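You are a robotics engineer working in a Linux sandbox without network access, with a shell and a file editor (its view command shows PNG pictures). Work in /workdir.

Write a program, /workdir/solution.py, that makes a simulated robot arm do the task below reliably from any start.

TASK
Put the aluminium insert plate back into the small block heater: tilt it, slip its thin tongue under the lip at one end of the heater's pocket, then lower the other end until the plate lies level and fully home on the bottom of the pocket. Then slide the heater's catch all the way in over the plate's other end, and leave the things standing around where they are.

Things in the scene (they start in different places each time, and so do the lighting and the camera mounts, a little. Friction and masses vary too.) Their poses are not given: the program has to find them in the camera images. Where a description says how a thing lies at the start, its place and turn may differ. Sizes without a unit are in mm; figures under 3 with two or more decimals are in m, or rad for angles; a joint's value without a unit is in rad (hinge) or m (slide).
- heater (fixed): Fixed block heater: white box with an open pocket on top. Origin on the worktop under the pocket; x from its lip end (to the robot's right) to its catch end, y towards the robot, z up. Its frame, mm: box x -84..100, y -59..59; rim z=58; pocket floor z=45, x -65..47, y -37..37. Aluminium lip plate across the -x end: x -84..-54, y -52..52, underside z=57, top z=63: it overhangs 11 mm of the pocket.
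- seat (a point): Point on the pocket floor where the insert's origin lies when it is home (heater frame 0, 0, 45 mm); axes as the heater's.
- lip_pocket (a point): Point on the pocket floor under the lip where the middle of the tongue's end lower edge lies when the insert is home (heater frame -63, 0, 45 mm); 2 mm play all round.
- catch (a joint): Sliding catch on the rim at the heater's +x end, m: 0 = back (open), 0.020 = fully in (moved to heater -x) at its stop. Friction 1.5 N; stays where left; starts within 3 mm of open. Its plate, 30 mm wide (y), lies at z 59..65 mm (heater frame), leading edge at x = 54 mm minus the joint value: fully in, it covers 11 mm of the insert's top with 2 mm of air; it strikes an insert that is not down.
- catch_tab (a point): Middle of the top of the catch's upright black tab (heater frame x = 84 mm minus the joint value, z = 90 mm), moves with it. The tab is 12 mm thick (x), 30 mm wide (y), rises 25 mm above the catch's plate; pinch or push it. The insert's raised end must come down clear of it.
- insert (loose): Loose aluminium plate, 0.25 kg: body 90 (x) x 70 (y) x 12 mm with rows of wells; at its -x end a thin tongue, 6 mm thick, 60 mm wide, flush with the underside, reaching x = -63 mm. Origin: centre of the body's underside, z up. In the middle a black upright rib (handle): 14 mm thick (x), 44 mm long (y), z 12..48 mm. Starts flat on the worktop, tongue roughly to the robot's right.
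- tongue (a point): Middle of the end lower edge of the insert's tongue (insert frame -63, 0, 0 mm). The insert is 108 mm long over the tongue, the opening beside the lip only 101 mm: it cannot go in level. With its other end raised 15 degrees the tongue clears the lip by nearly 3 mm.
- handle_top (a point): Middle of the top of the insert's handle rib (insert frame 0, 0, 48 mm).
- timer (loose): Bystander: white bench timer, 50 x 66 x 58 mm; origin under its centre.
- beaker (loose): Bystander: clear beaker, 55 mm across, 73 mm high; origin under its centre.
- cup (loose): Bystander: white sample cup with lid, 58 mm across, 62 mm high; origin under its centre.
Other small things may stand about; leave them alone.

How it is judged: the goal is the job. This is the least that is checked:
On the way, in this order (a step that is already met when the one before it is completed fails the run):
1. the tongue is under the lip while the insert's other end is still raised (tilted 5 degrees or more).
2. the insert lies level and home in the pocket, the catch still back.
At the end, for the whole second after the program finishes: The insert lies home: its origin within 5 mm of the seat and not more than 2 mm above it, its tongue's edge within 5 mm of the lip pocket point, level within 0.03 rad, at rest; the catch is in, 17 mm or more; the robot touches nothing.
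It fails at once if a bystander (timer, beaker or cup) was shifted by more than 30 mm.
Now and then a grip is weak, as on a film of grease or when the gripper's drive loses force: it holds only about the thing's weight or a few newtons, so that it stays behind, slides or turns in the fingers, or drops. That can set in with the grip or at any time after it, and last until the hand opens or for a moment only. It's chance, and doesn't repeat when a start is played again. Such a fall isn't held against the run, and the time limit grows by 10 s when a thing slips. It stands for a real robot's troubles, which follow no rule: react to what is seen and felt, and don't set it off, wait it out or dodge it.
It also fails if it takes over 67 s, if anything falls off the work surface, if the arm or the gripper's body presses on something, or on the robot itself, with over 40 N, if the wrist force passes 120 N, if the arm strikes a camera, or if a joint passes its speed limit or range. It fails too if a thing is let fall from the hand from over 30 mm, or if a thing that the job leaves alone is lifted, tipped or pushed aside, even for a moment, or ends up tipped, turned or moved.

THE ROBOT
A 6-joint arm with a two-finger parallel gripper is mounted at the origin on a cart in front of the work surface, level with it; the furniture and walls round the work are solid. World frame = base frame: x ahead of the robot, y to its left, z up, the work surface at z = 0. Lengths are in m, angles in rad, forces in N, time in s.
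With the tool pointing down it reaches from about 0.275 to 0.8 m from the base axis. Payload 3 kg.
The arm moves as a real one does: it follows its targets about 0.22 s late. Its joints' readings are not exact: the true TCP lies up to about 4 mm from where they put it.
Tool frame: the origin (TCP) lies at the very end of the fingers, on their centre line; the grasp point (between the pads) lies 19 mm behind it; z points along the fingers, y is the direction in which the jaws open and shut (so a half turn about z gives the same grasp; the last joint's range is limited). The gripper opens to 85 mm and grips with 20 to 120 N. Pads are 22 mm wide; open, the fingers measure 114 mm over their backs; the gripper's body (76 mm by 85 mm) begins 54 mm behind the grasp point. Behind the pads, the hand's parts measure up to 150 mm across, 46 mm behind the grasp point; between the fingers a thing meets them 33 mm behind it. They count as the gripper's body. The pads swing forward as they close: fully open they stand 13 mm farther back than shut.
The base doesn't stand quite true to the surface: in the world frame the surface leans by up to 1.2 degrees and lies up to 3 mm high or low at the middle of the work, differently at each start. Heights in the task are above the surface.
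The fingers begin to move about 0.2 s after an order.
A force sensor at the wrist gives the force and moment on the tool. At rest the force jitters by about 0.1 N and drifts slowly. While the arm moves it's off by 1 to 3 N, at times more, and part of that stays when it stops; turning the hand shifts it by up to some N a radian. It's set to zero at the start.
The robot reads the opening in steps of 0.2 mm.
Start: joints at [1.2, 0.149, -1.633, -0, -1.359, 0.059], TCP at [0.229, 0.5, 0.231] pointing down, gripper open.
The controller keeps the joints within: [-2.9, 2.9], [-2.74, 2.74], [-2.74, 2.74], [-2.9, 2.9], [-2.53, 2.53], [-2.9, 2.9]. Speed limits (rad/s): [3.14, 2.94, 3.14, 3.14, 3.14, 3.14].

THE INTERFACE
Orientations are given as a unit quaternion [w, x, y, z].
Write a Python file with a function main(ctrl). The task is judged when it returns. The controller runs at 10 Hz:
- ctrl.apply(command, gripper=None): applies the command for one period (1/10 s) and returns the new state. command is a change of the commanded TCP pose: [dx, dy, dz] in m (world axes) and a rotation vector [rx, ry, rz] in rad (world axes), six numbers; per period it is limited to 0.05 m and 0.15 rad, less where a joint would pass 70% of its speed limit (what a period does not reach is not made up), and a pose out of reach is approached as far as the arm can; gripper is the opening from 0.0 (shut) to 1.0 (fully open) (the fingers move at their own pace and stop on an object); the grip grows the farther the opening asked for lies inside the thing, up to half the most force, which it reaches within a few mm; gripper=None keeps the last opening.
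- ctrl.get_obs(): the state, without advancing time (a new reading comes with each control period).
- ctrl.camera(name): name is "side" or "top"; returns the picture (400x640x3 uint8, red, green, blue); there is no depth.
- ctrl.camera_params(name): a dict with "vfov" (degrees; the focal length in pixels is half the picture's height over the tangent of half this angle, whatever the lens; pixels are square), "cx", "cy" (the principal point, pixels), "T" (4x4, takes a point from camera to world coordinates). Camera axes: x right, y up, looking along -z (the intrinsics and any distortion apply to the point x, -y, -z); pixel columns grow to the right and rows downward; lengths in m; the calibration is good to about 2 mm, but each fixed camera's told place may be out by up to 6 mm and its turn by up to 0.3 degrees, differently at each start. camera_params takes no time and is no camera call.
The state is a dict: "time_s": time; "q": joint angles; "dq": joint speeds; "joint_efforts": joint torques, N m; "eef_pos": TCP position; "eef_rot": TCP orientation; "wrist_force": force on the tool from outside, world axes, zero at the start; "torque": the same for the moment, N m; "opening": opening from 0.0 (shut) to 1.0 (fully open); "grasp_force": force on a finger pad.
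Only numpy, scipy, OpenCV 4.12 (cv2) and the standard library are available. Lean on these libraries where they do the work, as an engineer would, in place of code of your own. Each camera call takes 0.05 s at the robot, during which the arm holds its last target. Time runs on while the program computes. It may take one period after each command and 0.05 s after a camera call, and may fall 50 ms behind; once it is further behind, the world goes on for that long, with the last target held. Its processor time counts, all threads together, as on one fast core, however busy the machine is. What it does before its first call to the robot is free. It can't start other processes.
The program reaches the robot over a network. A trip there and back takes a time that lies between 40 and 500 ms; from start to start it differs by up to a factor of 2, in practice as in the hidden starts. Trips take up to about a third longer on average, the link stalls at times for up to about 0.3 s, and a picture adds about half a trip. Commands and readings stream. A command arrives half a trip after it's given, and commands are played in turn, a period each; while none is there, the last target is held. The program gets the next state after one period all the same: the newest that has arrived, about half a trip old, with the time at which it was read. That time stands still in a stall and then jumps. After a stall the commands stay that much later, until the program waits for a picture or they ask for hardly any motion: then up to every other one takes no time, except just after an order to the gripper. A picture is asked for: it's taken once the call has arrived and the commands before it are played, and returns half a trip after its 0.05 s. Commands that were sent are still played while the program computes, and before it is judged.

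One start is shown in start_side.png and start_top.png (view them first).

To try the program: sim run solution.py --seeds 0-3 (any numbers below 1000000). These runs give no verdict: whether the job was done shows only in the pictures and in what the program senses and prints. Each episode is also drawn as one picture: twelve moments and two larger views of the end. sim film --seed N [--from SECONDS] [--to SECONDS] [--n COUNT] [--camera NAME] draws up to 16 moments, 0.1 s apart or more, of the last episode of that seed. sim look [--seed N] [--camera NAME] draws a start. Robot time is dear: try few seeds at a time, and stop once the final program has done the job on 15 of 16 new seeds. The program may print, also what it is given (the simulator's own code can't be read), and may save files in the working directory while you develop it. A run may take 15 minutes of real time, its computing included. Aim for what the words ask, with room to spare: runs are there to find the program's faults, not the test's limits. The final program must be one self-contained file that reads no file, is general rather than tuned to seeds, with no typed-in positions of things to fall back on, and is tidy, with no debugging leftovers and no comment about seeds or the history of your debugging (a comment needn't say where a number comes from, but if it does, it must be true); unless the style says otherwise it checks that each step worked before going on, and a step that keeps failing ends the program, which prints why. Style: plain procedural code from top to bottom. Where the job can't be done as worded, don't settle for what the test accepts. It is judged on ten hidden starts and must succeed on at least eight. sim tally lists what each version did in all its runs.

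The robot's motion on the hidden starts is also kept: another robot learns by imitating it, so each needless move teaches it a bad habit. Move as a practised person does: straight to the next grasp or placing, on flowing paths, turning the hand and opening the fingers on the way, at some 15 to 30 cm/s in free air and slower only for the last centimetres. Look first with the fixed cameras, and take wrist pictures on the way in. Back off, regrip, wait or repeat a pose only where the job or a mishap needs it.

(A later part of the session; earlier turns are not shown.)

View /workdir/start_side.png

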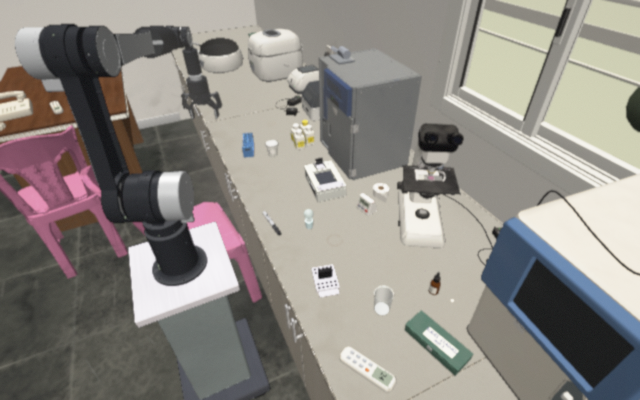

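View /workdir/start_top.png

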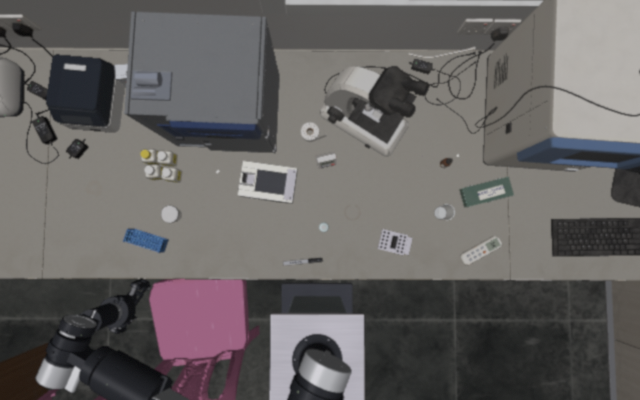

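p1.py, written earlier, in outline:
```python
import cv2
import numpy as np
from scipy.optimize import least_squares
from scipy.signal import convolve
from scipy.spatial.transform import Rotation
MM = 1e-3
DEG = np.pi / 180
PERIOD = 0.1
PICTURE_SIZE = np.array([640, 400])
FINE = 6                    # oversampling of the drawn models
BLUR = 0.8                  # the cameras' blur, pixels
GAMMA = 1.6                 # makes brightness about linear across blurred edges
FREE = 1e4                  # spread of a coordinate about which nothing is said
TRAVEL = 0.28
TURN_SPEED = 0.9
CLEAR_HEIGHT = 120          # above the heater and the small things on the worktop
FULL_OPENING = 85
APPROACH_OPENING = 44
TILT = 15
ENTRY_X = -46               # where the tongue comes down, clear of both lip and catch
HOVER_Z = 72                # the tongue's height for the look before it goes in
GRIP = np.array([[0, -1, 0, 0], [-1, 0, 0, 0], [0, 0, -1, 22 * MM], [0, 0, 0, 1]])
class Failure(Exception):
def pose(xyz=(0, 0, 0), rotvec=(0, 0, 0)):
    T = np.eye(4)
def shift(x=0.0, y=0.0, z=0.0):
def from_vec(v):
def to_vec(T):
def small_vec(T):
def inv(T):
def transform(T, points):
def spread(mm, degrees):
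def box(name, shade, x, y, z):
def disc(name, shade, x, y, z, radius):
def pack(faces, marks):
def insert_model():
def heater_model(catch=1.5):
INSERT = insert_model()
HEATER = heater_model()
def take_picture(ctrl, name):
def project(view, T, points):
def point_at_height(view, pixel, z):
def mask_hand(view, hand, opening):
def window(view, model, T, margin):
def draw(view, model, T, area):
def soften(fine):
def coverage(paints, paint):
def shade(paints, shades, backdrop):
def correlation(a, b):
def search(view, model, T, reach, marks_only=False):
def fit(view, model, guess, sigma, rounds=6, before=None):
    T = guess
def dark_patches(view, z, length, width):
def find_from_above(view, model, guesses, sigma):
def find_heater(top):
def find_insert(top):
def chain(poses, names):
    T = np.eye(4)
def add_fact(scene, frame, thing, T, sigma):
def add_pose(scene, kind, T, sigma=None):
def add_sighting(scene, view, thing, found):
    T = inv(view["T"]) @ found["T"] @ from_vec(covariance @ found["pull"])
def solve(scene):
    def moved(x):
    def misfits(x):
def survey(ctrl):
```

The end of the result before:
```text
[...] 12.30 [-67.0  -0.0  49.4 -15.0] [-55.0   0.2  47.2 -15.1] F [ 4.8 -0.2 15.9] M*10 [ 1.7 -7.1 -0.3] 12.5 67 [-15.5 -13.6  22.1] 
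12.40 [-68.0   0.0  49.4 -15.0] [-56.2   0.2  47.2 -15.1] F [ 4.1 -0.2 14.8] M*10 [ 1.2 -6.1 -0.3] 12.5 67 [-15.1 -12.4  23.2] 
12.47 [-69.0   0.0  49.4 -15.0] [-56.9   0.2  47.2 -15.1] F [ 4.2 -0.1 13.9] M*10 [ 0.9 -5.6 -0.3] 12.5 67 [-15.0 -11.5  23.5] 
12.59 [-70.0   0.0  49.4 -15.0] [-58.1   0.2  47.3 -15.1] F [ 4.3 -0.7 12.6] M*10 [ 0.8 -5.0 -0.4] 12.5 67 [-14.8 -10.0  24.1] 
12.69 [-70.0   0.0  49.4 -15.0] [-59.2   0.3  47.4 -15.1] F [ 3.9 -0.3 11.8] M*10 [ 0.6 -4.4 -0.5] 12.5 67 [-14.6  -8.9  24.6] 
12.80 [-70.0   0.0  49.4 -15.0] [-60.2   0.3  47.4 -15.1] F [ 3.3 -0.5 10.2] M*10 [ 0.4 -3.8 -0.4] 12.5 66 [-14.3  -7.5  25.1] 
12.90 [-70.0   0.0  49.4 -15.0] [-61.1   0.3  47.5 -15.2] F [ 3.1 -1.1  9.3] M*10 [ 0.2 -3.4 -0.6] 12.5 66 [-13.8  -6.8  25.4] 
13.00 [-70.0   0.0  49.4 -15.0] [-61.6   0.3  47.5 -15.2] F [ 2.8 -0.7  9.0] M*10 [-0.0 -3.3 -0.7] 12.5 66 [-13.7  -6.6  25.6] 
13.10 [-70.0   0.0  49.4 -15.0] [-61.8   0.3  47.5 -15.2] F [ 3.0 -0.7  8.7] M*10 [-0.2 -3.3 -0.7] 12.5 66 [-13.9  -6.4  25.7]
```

```bash
cd /workdir; cat > idn.py <<'E'
import sys,pickle
from p1 import *
np.set_printoptions(precision=4,suppress=True,linewidth=200)
L=pickle.load(open('data/r_%s.pkl'%sys.argv[1],'rb'))
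hp=lambda o:pose(o["eef_pos"], Rotation.from_quat(np.roll(o["eef_rot"], -1)).as_rotvec())
A=[e for e in L if e[0]=='a']; Q=np.array([e[3]['q'] for e in A]); P=[hp(e[3]) for e in A]
import itertools
def fk(q,p,s):
    Z=lambda a:pose(rotvec=(0,0,a));Y=lambda a:pose(rotvec=(0,a,0))
    return Z(q[0])@pose((0,0,p[0]))@Y(s[0]*q[1])@pose((0,p[4],p[1]))@Y(s[1]*q[2])@Z(s[2]*q[3])@pose((0,p[5],p[2]))@Y(s[3]*q[4])@Z(s[4]*q[5]+p[6])@pose((0,0,p[3]))
best=None
for s in itertools.product((1,),(-1,),(1,-1),(-1,),(1,-1)):
    r=least_squares(lambda p:np.concatenate([(fk(q,p,s)-T)[:3].ravel() for q,T in zip(Q[::4],P[::4])]),[.3,.5,.5,.3,0,0,3]);print(s,r.cost,r.x)
    if best is None or r.cost<best[0]: best=r.cost,s,r.x
_,s,p=best
T=hp(L[0][1]);q=L[0][1]['q'];QC=[]
for e in A:
    c=e[1];pp=T[:3,3]+c[:3]; T=pose(rotvec=c[3:])@T; T[:3,3]=pp
    q=least_squares(lambda q:(fk(q,p,s)-T)[:3].ravel(),q).x;QC.append(q)
QC=np.array(QC);t=np.array([e[3]['time_s'] for e in A]);E=np.array([e[3]['joint_efforts'] for e in A]);DQ=np.array([e[3]['dq'] for e in A])
np.savez('id.npz',t=t,Q=Q,QC=QC,E=E,DQ=DQ)
np.set_printoptions(formatter={'float':lambda v:'%6.1f'%v})
tt=t.copy()
for i in range(len(t)):
    k=np.arange(max(0,i-3),min(len(t),i+4)); v=t[k]-.1*(k-i); tt[i]=np.max(v[abs(v-t[i])<.06])
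QN=Q+DQ*(tt-t)[:,None]
from scipy.signal import lfilter
def ref(x):
    n=np.arange(len(t));f=np.arange(0,len(t),.05);a=np.exp(-.005/x[1])
    return np.array([lfilter([1-a],[1,-a],np.interp(f-x[0]*10,n,c)-c[0])[::20]+c[0] for c in QC.T]).T
r=least_squares(lambda x:(ref(x)-QN)[:70,5],[.25,.1]);print(r.x*1e3)
R=ref(r.x)
for i in range(0,len(t)): print('%.2f'%t[i],'err',1e3*(R-QN)[i],'v',1e2*DQ[i],'E',E[i])
E
python3 idn.py 83809
```

```text
(1, -1, 1, -1, 1) 9.284288306488172e-21 [ 0.283   0.3768  0.5043  0.3186  0.0181 -0.0504  3.1416]
(1, -1, 1, -1, -1) 2.1244677093113666 [ 0.283   0.3768  0.5043  0.3186  0.0181 -0.0504  3.1646]
(1, -1, -1, -1, 1) 3.6538036142293047 [-0.3293  0.3487  0.5032 -0.3214 -0.0168 -0.0153  3.2294]
(1, -1, -1, -1, -1) 4.164579684267838 [-0.3293  0.3487  0.5032 -0.3214 -0.0168 -0.0153  3.2604]
[ 237.1  134.4]
0.84 err [  -0.3   -0.3   -0.5   -0.0    0.1    0.2] v [  -0.2    0.1   -0.1    0.1    0.1   -0.2] E [  -0.4  -39.2   20.2   -0.8    0.1   -0.0]
0.94 err [  -0.3   -0.4   -0.5   -0.1    0.1    0.2] v [   0.0    0.1    0.0    0.0    0.0   -0.1] E [  -0.4  -39.3   20.2   -0.7   -0.0   -0.0]
1.02 err [  -0.3   -0.4   -0.5   -0.0    0.1    0.2] v [   0.2   -0.0   -0.0    0.1   -0.1   -0.1] E [  -0.9  -40.3   19.5   -0.7    0.0   -0.0]
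1.14 err [  -0.7   -0.9   -1.2    0.0    0.3    0.5] v [   0.0   -0.7   -0.2    0.1   -0.0    0.1] E [  -8.6  -55.2   10.1   -0.8    0.4    0.5]
1.23 err [  -2.5   -0.4   -2.6   -0.0    1.4    0.1] v [  -3.8   -7.2   -8.2   -0.1   -0.1    4.5] E [ -17.6  -59.8    1.9   -0.8    1.6    0.8]
1.34 err [  -0.8    2.3    1.7   -0.0    1.8   -1.7] v [ -16.3  -19.4  -26.4   -0.1    7.2    9.5] E [ -20.3  -65.5    1.5   -0.8    2.5    0.8]
1.42 err [   2.1    5.1    6.0    0.0   -0.3   -2.8] v [ -24.2  -27.6  -35.3   -0.1    7.6   12.4] E [ -19.9  -64.5    2.9   -0.9    2.2    0.8]
1.54 err [   4.6    7.4    8.8   -0.0   -0.3   -3.2] v [ -34.0  -35.5  -43.9    0.1    8.5   14.8] E [ -20.3  -59.1    4.4   -0.9    2.4    0.9]
1.64 err [   6.1    8.7   10.0   -0.0   -0.3   -3.1] v [ -39.2  -37.0  -45.4    0.0    8.3   13.9] E [ -18.7  -51.9    7.0   -0.9    2.3    0.9]
1.74 err [   5.9    8.5    9.1   -0.1    0.0   -2.4] v [ -42.4  -35.6  -43.2    0.1    7.5   12.3] E [ -20.0  -49.9    6.7   -0.9    2.4    0.8]
1.84 err [   5.6    7.9    7.9   -0.1    0.3   -1.8] v [ -46.3  -34.1  -41.3    0.1    6.9   10.1] E [ -20.5  -47.8    7.0   -1.0    2.3    0.8]
1.93 err [   5.6    7.5    7.3   -0.2    0.4   -1.2] v [ -49.6  -32.3  -39.2    0.1    6.7    7.8] E [ -20.7  -45.4    7.6   -1.0    2.4    0.8]
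2.04 err [   5.9    7.1    6.6   -0.3    0.6   -0.7] v [ -53.0  -28.6  -34.7   -0.2    6.2    4.5] E [ -19.4  -40.8    8.6   -1.2    2.3    0.8]
2.13 err [   4.4    6.3    5.2   -0.4    0.9   -0.3] v [ -54.0  -24.7  -30.4   -0.1    5.7    2.1] E [ -21.1  -39.5    8.3   -1.2    2.4    0.8]
2.23 err [   3.0    5.3    3.9   -0.5    1.1   -0.1] v [ -57.5  -20.9  -27.0    0.0    6.0    0.1] E [ -21.9  -37.8    8.3   -1.3    2.3    0.7]
2.34 err [   2.3    4.9    3.1   -0.6    1.2   -1.8] v [ -61.2  -16.5  -22.9   -0.1    6.3   -0.1] E [ -22.0  -34.9    8.8   -1.4    2.4   -0.2]
2.43 err [   2.1    4.6    2.6   -0.8    1.2   -3.4] v [ -63.3  -12.4  -19.1    0.0    6.9   -4.8] E [ -22.1  -32.7    9.0   -1.6    2.4   -0.7]
2.53 err [   2.1    4.5    2.2   -1.0    1.2   -3.3] v [ -65.4   -7.1  -14.7   -0.1    7.4   -6.6] E [ -22.2  -30.6    9.4   -1.8    2.4   -0.8]
2.63 err [   2.1    4.3    1.8   -1.2    1.2   -3.1] v [ -66.6   -1.8  -10.1    0.1    8.3   -7.9] E [ -22.1  -28.7    9.6   -1.9    2.4   -0.8]
2.74 err [   2.2    5.5    1.6   -1.5    1.2   -3.1] v [ -67.3    0.0   -4.9   -0.1    8.9   -8.3] E [ -21.8   -7.7   10.3   -2.1    2.4   -0.9]
2.84 err [   2.2   11.0    1.1   -1.7    1.1   -3.1] v [ -67.6    4.5    0.0   -0.1    9.9   -8.5] E [ -21.7   23.0   10.1   -2.3    2.5   -0.8]
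2.94 err [   2.2   13.1    2.8   -1.9    1.0   -3.1] v [ -66.8   14.4    0.3   -0.0   10.4   -8.0] E [ -21.4   21.4   20.9   -2.5    2.4   -0.8]
3.03 err [   2.3   12.8    8.5   -2.2    1.0   -3.2] v [ -66.1   19.8    2.8   -0.0   10.7   -7.0] E [ -21.0   19.2   36.3   -2.7    2.5   -0.8]
3.13 err [   2.3   12.3   10.0   -2.5    1.1   -3.4] v [ -64.4   24.4   13.3    0.0   11.1   -5.5] E [ -20.6   18.8   34.8   -2.9    2.5   -0.8]
3.23 err [   2.3   12.1    9.3   -2.8    0.9   -3.6] v [ -62.3   28.8   18.2    0.0   10.9   -3.5] E [ -20.2   19.3   33.3   -3.1    2.4   -0.7]
3.33 err [   2.2   11.8    8.8   -3.1    0.9   -3.8] v [ -60.0   32.7   22.1    0.0   10.5   -1.3] E [ -19.7   19.0   33.7   -3.4    2.4   -0.8]
3.44 err [   2.1   11.6    8.5   -3.4    0.9   -3.5] v [ -57.3   36.5   26.8    0.1    9.6    0.0] E [ -19.1   18.3   33.8   -3.7    2.4   -0.5]
3.52 err [   2.1   11.4    8.2   -3.6    0.9   -0.7] v [ -54.9   39.1   30.4   -0.0    8.9    0.0] E [ -18.8   17.7   34.0   -3.8    2.4    0.6]
3.64 err [   1.9   11.1    7.8   -3.9    1.0   -0.7] v [ -51.6   42.2   35.0    0.2    7.3    7.2] E [ -18.2   16.6   34.1   -4.0    2.3    0.8]
3.71 err [   2.0   11.0    7.7   -4.1    0.8   -0.8] v [ -49.4   43.8   37.5   -0.1    6.5    9.2] E [ -17.8   15.8   34.1   -4.2    2.3    0.8]
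3.84 err [   1.6   10.7    7.2   -4.4    1.0   -1.1] v [ -44.3   45.6   40.1    0.1    5.6   11.9] E [ -15.9   12.3   32.3   -4.4    2.4    0.8]
3.93 err [   1.6   10.3    6.9   -4.6    0.7   -1.1] v [ -37.4   44.3   35.7   -0.0    8.5   12.1] E [ -13.4    7.6   29.0   -4.7    2.6    0.8]
4.03 err [   1.8    9.9    6.5   -4.8    0.4   -0.8] v [ -28.1   40.4   25.8    0.0   14.9   10.1] E [ -10.6    2.4   25.3   -4.7    2.9    0.8]
4.13 err [   1.7    9.8    6.9   -4.9   -0.0   -0.6] v [ -16.5   33.8   10.1   -0.1   23.8    6.6] E [  -9.1   -0.7   24.3   -4.9    3.0    0.8]
4.24 err [   1.4    9.9    7.8   -4.7   -0.4   -0.5] v [  -7.6   29.3   -0.1   -2.4   29.8    3.5] E [  -9.6    2.6   26.4   -4.8    3.1    0.8]
4.33 err [   0.7    7.5    5.0   -2.2   -1.6   -0.7] v [  -3.4   28.7    0.0   -1.8   31.0    1.9] E [ -10.6    0.5   20.6   -4.0    2.7    0.8]
4.44 err [  -0.0    3.8    0.1   -1.5   -2.4   -0.7] v [  -1.2   24.6    0.1   -0.8   26.5    0.7] E [ -11.4   -5.8    8.5   -4.2    2.5    0.8]
4.53 err [  -0.5    1.3   -3.0   -0.8   -2.7   -0.7] v [  -0.5   19.1   -4.0   -0.8   21.8    0.4] E [ -11.5   -7.8    4.1   -4.1    2.3    0.8]
4.64 err [  -0.7    0.3   -1.4   -0.5   -2.4   -0.7] v [  -0.4   13.2   -5.2   -0.1   15.0    0.2] E [ -11.6   -9.8    7.3   -4.2    2.2    0.8]
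4.74 err [  -0.7   -0.0   -0.0   -0.2   -1.8   -0.7] v [  -0.3    7.9   -2.7   -0.3    9.4    0.1] E [ -11.7  -10.6    7.4   -4.2    2.2    0.8]
4.83 err [  -0.7    0.4    0.3   -0.0   -1.5   -0.7] v [  -0.3    3.8   -1.4   -0.4    5.2   -0.2] E [ -11.7   -9.9    6.8   -4.2    2.2    0.8]
4.94 err [  -0.6    0.9    0.4    0.1   -1.1   -0.6] v [  -0.1    1.6   -0.4   -0.2    2.0    0.0] E [ -11.7   -8.1    6.3   -4.2    2.2    0.8]
5.03 err [  -0.6    1.4    0.4    0.1   -0.7   -0.6] v [  -0.1    0.7   -0.1   -0.0    1.1   -0.1] E [ -11.7   -7.1    6.1   -4.1    2.2    0.8]
5.13 err [  -0.6    1.7    0.5    0.1   -0.5   -0.7] v [  -0.1    0.3   -0.2    0.0    0.4   -0.0] E [ -11.8   -6.7    6.0   -4.2    2.3    0.7]
5.24 err [  -0.6    1.7    0.6    0.2   -0.4   -0.7] v [  -0.1    0.2   -0.4   -0.0   -0.1   -0.2] E [ -11.8   -6.7    6.1   -4.2    2.3    0.8]
5.33 err [  -0.5    1.9    0.4    0.2   -0.4   -0.7] v [  -0.7   -0.7   -0.2    1.1    0.2    0.1] E [ -11.7   -5.9    5.9   -4.1    2.2    0.8]
5.42 err [  -0.6    1.9    0.4    0.3   -0.4   -0.7] v [  -0.1    0.0    0.1   -0.2    0.1    0.0] E [ -11.7   -5.8    5.8   -4.1    2.2    0.7]
5.53 err [  -0.6    2.0    0.4    0.3   -0.3   -0.7] v [  -0.1    0.0   -0.0   -0.0    0.1   -0.1] E [ -11.7   -5.7    5.9   -4.1    2.3    0.8]
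5.62 err [  -0.6    2.0    0.4    0.3   -0.4   -0.7] v [  -0.0    0.1    0.0   -0.0    0.1    0.1] E [ -11.7   -6.1    5.9   -4.1    2.2    0.8]
5.74 err [  -0.6    1.4    0.5    0.3   -1.0   -0.7] v [  -0.0   -0.1    0.0   -0.1   -0.1    0.1] E [ -11.7  -14.1    6.7   -4.1    1.4    0.8]
5.83 err [  -0.6   -1.3    1.1    0.3   -4.3   -0.7] v [   0.0    0.0   -0.1    0.1   -0.0    0.0] E [ -11.7  -38.3    9.1   -4.1   -1.2    0.7]
5.93 err [  -0.6   -7.1    3.1    0.3   -8.4   -0.8] v [  -0.2   -5.6   -0.1   -0.2  -14.7   -0.0] E [ -11.7  -71.9   16.3   -4.0   -3.9    0.7]
6.04 err [  -0.6   -7.6    7.2    0.3   -3.1   -0.9] v [  -0.3  -21.0    0.6   -0.1  -28.3    0.1] E [ -11.7  -74.5   34.6   -3.9   -2.9    0.7]
6.14 err [  -0.5   -3.2    7.6    0.5   -0.2   -1.0] v [  -0.1  -27.4   11.2    0.1  -31.9    0.1] E [ -11.6  -63.3   33.9   -3.8   -2.8    0.5]
6.24 err [  -0.5    0.3    5.0    0.5    0.0   -1.2] v [   0.0  -26.1   12.1    0.2  -34.9    0.1] E [ -11.4  -56.5   30.6   -3.7   -3.1    0.5]
6.34 err [  -0.1    1.3    4.5    0.9    0.4   -1.6] v [   0.0  -23.8   12.5    0.1  -36.6    0.0] E [  -7.0  -55.9   31.9   -3.2   -2.8    0.2]
6.44 err [   2.9    1.6    4.5    2.5    0.6   -3.2] v [   0.1  -21.1   12.6   -0.0  -33.5   -0.1] E [  10.9  -52.7   31.2   -1.1   -2.5   -0.6]
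6.53 err [   7.6    1.9    4.0    7.2    0.7   -2.9] v [  10.1  -17.0   10.5    0.5  -27.9   -7.5] E [  21.9  -50.1   31.1    4.1   -2.4   -0.8]
6.61 err [   7.5    2.7    2.1    5.8    1.7   -1.7] v [  21.8  -13.1    9.0   14.5  -22.1  -10.1] E [  22.9  -46.8   30.1    4.6   -2.1   -0.8]
6.73 err [   3.2    2.6    1.2    1.9    1.2   -0.6] v [  34.6   -5.7    4.9   17.3  -12.2  -13.3] E [  19.8  -44.7   30.5    3.6   -2.1   -0.8]
6.83 err [   0.5    2.2    1.2    1.6    0.8   -0.5] v [  37.2   -0.6    4.1   18.0   -7.9  -15.3] E [  18.1  -45.5   32.2    3.8   -2.2   -0.8]
6.94 err [  -0.5    3.3    1.6    1.4    0.5   -0.4] v [  38.7    0.1    6.5   19.5   -5.9  -16.2] E [  17.9  -27.6   33.9    3.8   -2.3   -0.8]
7.03 err [  -1.2    7.9    1.7    1.2    0.2   -0.3] v [  39.0    0.3    9.5   19.7   -5.0  -16.7] E [  17.6    1.9   34.2    3.8   -2.3   -0.9]
7.13 err [  -1.6   10.9    1.3    1.2    0.0   -0.2] v [  38.9    8.2   13.1   20.2   -4.6  -17.1] E [  17.2    4.9   33.5    3.8   -2.3   -0.9]
7.22 err [  -1.7   10.9    1.2    1.0   -0.0   -0.2] v [  38.5   12.3   15.1   20.2   -4.8  -17.5] E [  17.2    2.0   34.2    3.8   -2.3   -0.9]
7.33 err [  -1.8   10.4    1.0    1.1   -0.1    0.0] v [  38.0   15.8   19.1   19.7   -5.0  -18.3] E [  17.0    1.1   34.7    3.9   -2.4   -0.9]
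7.44 err [  -1.8   10.2    0.7    1.1   -0.1    0.1] v [  36.9   18.5   22.6   20.2   -4.7  -18.9] E [  16.7    1.3   35.1    3.9   -2.3   -0.8]
7.53 err [  -1.7   10.0    0.4    1.0   -0.2    0.1] v [  36.1   21.0   26.0   19.6   -5.6  -19.3] E [  16.6    1.5   35.2    3.9   -2.4   -0.9]
7.63 err [  -1.7    9.8    0.1    1.1   -0.2    0.2] v [  35.3   23.8   29.9   19.2   -6.5  -20.0] E [  16.4    1.4   35.3    4.1   -2.4   -0.8]
7.74 err [  -1.6    9.6   -0.2    1.1   -0.2    0.3] v [  33.5   26.5   32.8   18.5   -6.5  -20.3] E [  15.5    0.4   34.8    4.0   -2.4   -0.9]
7.84 err [  -1.6    9.4   -0.5    1.1   -0.4    0.1] v [  29.5   27.3   31.1   16.8   -4.4  -19.2] E [  13.3   -2.8   32.3    3.7   -2.2   -0.8]
7.91 err [  -2.3    8.0   -1.6    0.3   -0.3    0.4] v [  25.4   27.2   27.3   15.5   -1.2  -17.8] E [  11.6   -0.7   30.0    3.8   -2.0   -0.8]
8.04 err [  -2.5    4.0   -1.8   -0.4    3.1    0.5] v [  14.9   24.1   12.6    9.6   -0.2  -13.0] E [   9.1  -11.0   27.4    3.3    1.8   -0.9]
8.13 err [  -2.5    0.9   -0.9   -0.4    5.3    0.4] v [   7.8   18.0    2.8    5.9   14.6   -9.3] E [   9.1  -15.0   29.3    3.3    3.1   -0.8]
8.23 err [  -1.8   -0.4   -0.3   -0.3    1.5    0.3] v [   3.2   11.8    0.2    3.3   13.0   -6.1] E [  10.3  -16.5   28.8    3.4    2.1   -0.8]
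8.32 err [  -1.0   -0.6   -1.5   -0.3    0.7    0.2] v [   1.2    7.5   -0.0    2.0    9.3   -4.2] E [  11.1  -16.5   24.7    3.5    2.1   -0.8]
8.44 err [  -0.4    0.0   -2.7   -0.2    0.1   -0.0] v [   0.5    3.1    0.3    0.7    4.7   -1.9] E [  11.6  -15.1   18.7    3.6    2.1   -0.8]
8.53 err [  -0.1    0.6   -3.4   -0.1   -0.1   -0.1] v [   0.2    1.2   -0.2    0.4    2.2   -0.9] E [  11.7  -13.9   14.8    3.5    2.1   -0.8]
8.62 err [  -0.1    1.0   -3.7   -0.1   -0.2   -0.3] v [  -0.0    0.5   -0.1    0.1    1.3   -0.4] E [  11.7  -13.1   11.0    3.6    2.1   -0.8]
9.09 err [  -0.4    0.5   -0.2   -0.2   -0.9   -0.2] v [  -0.1    0.1   -0.3    0.1   -0.2    0.0] E [  11.6  -12.6    9.1    3.6    2.2   -0.8]
9.18 err [  -0.3    0.8   -0.1   -0.1   -0.6   -0.3] v [  -0.1    0.1   -0.3    0.0   -0.0   -0.1] E [  11.7  -12.5    9.1    3.5    2.2   -0.8]
9.30 err [  -0.4    0.9    0.1   -0.1   -0.6   -0.3] v [   0.4   -0.1   -0.7    0.1    0.7   -0.4] E [  12.3  -12.0    8.3    3.6    2.3   -0.8]
9.37 err [  -0.6    0.9    0.6   -0.1   -1.1   -0.1] v [   1.3    0.5   -2.1    0.1    2.3   -0.8] E [  12.7  -11.4    7.7    3.5    2.4   -0.8]
9.50 err [  -0.8    0.7    1.0    0.1   -1.7    0.0] v [   2.2    2.0   -3.5   -0.1    4.8   -1.3] E [  11.8  -10.6    8.7    3.8    2.3   -0.8]
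9.60 err [  -0.7    0.7    1.0    0.4   -1.4   -0.1] v [   1.2    3.0   -3.0   -0.0    5.3   -1.6] E [  11.2  -10.4    9.1    4.3    2.3   -0.8]
9.68 err [  -0.7    0.7    0.9   -0.1   -1.2   -0.2] v [   0.5    3.5   -2.6    2.7    5.7   -1.6] E [  11.5  -11.3    9.0    3.8    2.3   -0.8]
9.80 err [  -0.5    0.5    0.7   -0.6   -1.0   -0.3] v [  -0.0    2.5   -1.4   -0.2    3.2   -1.1] E [  11.6  -14.1    9.5    3.4    2.1   -0.8]
9.90 err [  -0.4    0.4    0.6   -0.3   -0.8   -0.3] v [   0.1    1.5   -0.9   -0.1    2.4   -0.5] E [  11.6  -13.2    9.0    3.5    2.2   -0.7]
9.98 err [  -0.4    0.7    0.4   -0.0   -0.8   -0.3] v [   0.1    1.2   -0.8    0.1    2.3   -0.7] E [  11.6  -12.4    8.8    3.7    2.2   -0.8]
10.10 err [  -0.3    0.8    0.3    0.2   -0.7   -0.3] v [   0.0    1.3   -0.8   -0.3    2.0   -0.6] E [  11.7  -12.2    8.7    4.0    2.2   -0.7]
10.19 err [  -0.3    0.9    0.3    0.5   -0.7   -0.3] v [   0.0    1.3   -0.8    0.1    1.9   -0.7] E [  11.7  -12.3    8.8    4.3    2.3   -0.8]
10.30 err [  -0.3    0.9    0.3   -0.4   -0.6   -0.4] v [   0.1    1.4   -0.7    1.9    2.0   -0.5] E [  11.6  -12.3    8.7    3.4    2.2   -0.8]
10.40 err [  -0.3    0.9    0.3   -0.7   -0.6   -0.4] v [   0.1    1.3   -0.6    0.1    1.8   -0.6] E [  11.7  -12.5    8.7    3.3    2.2   -0.8]
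10.49 err [  -0.3    0.9    0.3   -0.5   -0.6   -0.4] v [  -0.1    1.4   -0.8    0.1    2.0   -0.8] E [  11.7  -12.4    8.7    3.4    2.3   -0.8]
10.60 err [  -0.3    0.9    0.3   -0.2   -0.6   -0.3] v [   0.0    1.5   -0.7   -0.1    2.1   -0.6] E [  11.6  -12.4    8.7    3.5    2.2   -0.8]
10.69 err [  -0.3    1.1    0.0   -0.0   -0.4   -0.5] v [  -0.0    1.0    0.2   -0.2    1.5   -0.2] E [  11.6  -10.7    7.4    3.7    2.3   -0.8]
10.79 err [  -0.4    1.9   -0.7    0.2    0.5   -0.7] v [   0.1    0.6    0.1    0.1    1.2   -0.6] E [  11.5   -6.0    5.4    3.9    3.0   -0.9]
10.90 err [  -0.4    2.6   -1.4   -0.7    1.7   -0.9] v [   0.0    0.6    0.2    0.6    1.1   -0.4] E [  11.4   -3.2    3.8    3.1    3.6   -1.0]
10.99 err [  -0.6    3.2   -1.8   -0.9    2.5   -1.1] v [  -0.0   -0.0   -0.0    0.0    0.1   -0.3] E [  10.2   -4.0    4.2    3.0    3.6   -1.0]
11.09 err [  -1.4    2.0   -1.1   -1.2    0.5   -1.1] v [  -0.1   -0.0   -0.1    0.0   -0.1   -0.2] E [   6.3  -15.2    7.3    2.6    2.0   -1.0]
11.20 err [  -3.2   -0.1    0.4   -1.6   -3.5   -1.0] v [  -0.2   -0.0   -0.1    0.1    0.1   -1.4] E [  -1.2  -23.2   11.0    2.2   -0.1   -1.1]
11.28 err [  -6.1   -1.1    1.6   -2.0   -5.9   -1.2] v [  -0.0    0.2   -0.0   -0.1   -0.9   -2.3] E [  -7.5  -24.6   12.8    2.0   -1.2   -1.1]
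11.40 err [  -9.4   -1.3    2.5   -2.4   -6.9   -0.7] v [  -1.1   -0.1    0.3    0.4   -1.3   -3.1] E [ -16.1  -23.7   15.5    1.7   -1.8   -1.0]
11.49 err [ -11.3   -1.1    3.2   -2.7   -7.3   -0.3] v [  -2.5    0.1    0.2   -0.1   -0.6   -3.0] E [ -17.1  -22.2   17.2    1.5   -1.9   -0.8]
11.60 err [ -11.6   -0.8    3.8   -2.9   -7.6   -0.5] v [  -2.2   -0.0    0.0   -0.1   -0.7   -2.0] E [ -15.5  -21.0   18.3    1.4   -2.0   -0.8]
11.69 err [ -11.5   -0.6    4.2   -3.0   -7.6   -0.3] v [  -1.6   -0.2    0.0   -0.0   -0.7   -1.4] E [ -15.8  -20.2   19.1    1.3   -2.0   -0.8]
11.78 err [ -11.6   -0.4    4.6   -3.2   -7.7   -0.3] v [  -1.5   -0.1   -0.0    0.1   -0.3   -1.4] E [ -16.0  -19.3   19.8    1.2   -2.1   -0.8]
11.90 err [ -11.7   -0.2    4.9   -3.2   -7.7   -0.3] v [  -1.6   -0.0   -0.1    0.2   -0.7   -1.4] E [ -16.0  -18.0   20.7    1.1   -2.0   -0.8]
11.99 err [ -11.7    0.0    5.2   -3.4   -7.7   -0.4] v [  -1.4    0.0    0.1    0.1   -0.6   -1.3] E [ -15.9  -17.0   21.4    1.0   -2.0   -0.9]
12.10 err [ -11.7    0.3    5.6   -3.4   -7.7   -0.4] v [  -1.6   -0.2   -0.1   -0.2   -0.6   -1.4] E [ -16.0  -15.8   22.3    1.0   -2.0   -0.8]
12.20 err [ -11.8    0.5    5.9   -3.5   -7.7   -0.4] v [  -1.6   -0.1   -0.0    0.0   -0.3   -1.3] E [ -15.9  -14.7   23.1    0.9   -2.0   -0.8]
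12.30 err [ -11.7    0.8    5.9   -3.6   -7.6   -0.5] v [  -1.9    0.1    0.5    0.0   -0.9   -1.5] E [ -15.5  -13.6   22.1    0.8   -1.9   -0.9]
12.40 err [ -11.5    1.0    6.1   -3.6   -7.7   -0.4] v [  -1.7   -0.1    0.2   -0.0   -0.1   -1.5] E [ -15.1  -12.4   23.2    0.7   -2.0   -0.8]
12.47 err [ -11.4    1.2    6.3   -3.8   -7.7   -0.4] v [  -1.7   -0.0    0.1    0.2   -0.5   -1.5] E [ -15.0  -11.5   23.5    0.7   -2.1   -0.9]
12.59 err [ -11.3    1.4    6.5   -3.8   -7.8   -0.4] v [  -1.6    0.1    0.1   -0.1   -0.7   -1.3] E [ -14.8  -10.0   24.1    0.6   -2.1   -0.9]
12.69 err [ -11.2    1.7    6.7   -4.0   -7.9   -0.4] v [  -1.7    0.1    0.2    0.1   -0.3   -1.5] E [ -14.6   -8.9   24.6    0.4   -2.1   -0.8]
12.80 err [ -11.1    1.9    6.9   -4.1   -8.0   -0.4] v [  -1.6   -0.1   -0.0    0.0   -0.4   -1.5] E [ -14.3   -7.5   25.1    0.4   -2.2   -0.8]
12.90 err [ -11.0    2.2    7.1   -4.2   -8.1   -0.5] v [  -1.2   -0.1    0.0    0.1   -0.1   -0.9] E [ -13.8   -6.8   25.4    0.4   -2.2   -0.9]
13.00 err [ -10.9    2.3    7.2   -4.2   -8.2   -0.5] v [  -0.5   -0.1    0.1   -0.1   -0.2   -0.5] E [ -13.7   -6.6   25.6    0.3   -2.3   -0.9]
13.10 err [ -10.9    2.4    7.3   -4.2   -8.2   -0.5] v [  -0.2   -0.0    0.1    0.3   -0.0   -0.2] E [ -13.9   -6.4   25.7    0.3   -2.3   -0.8]
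```

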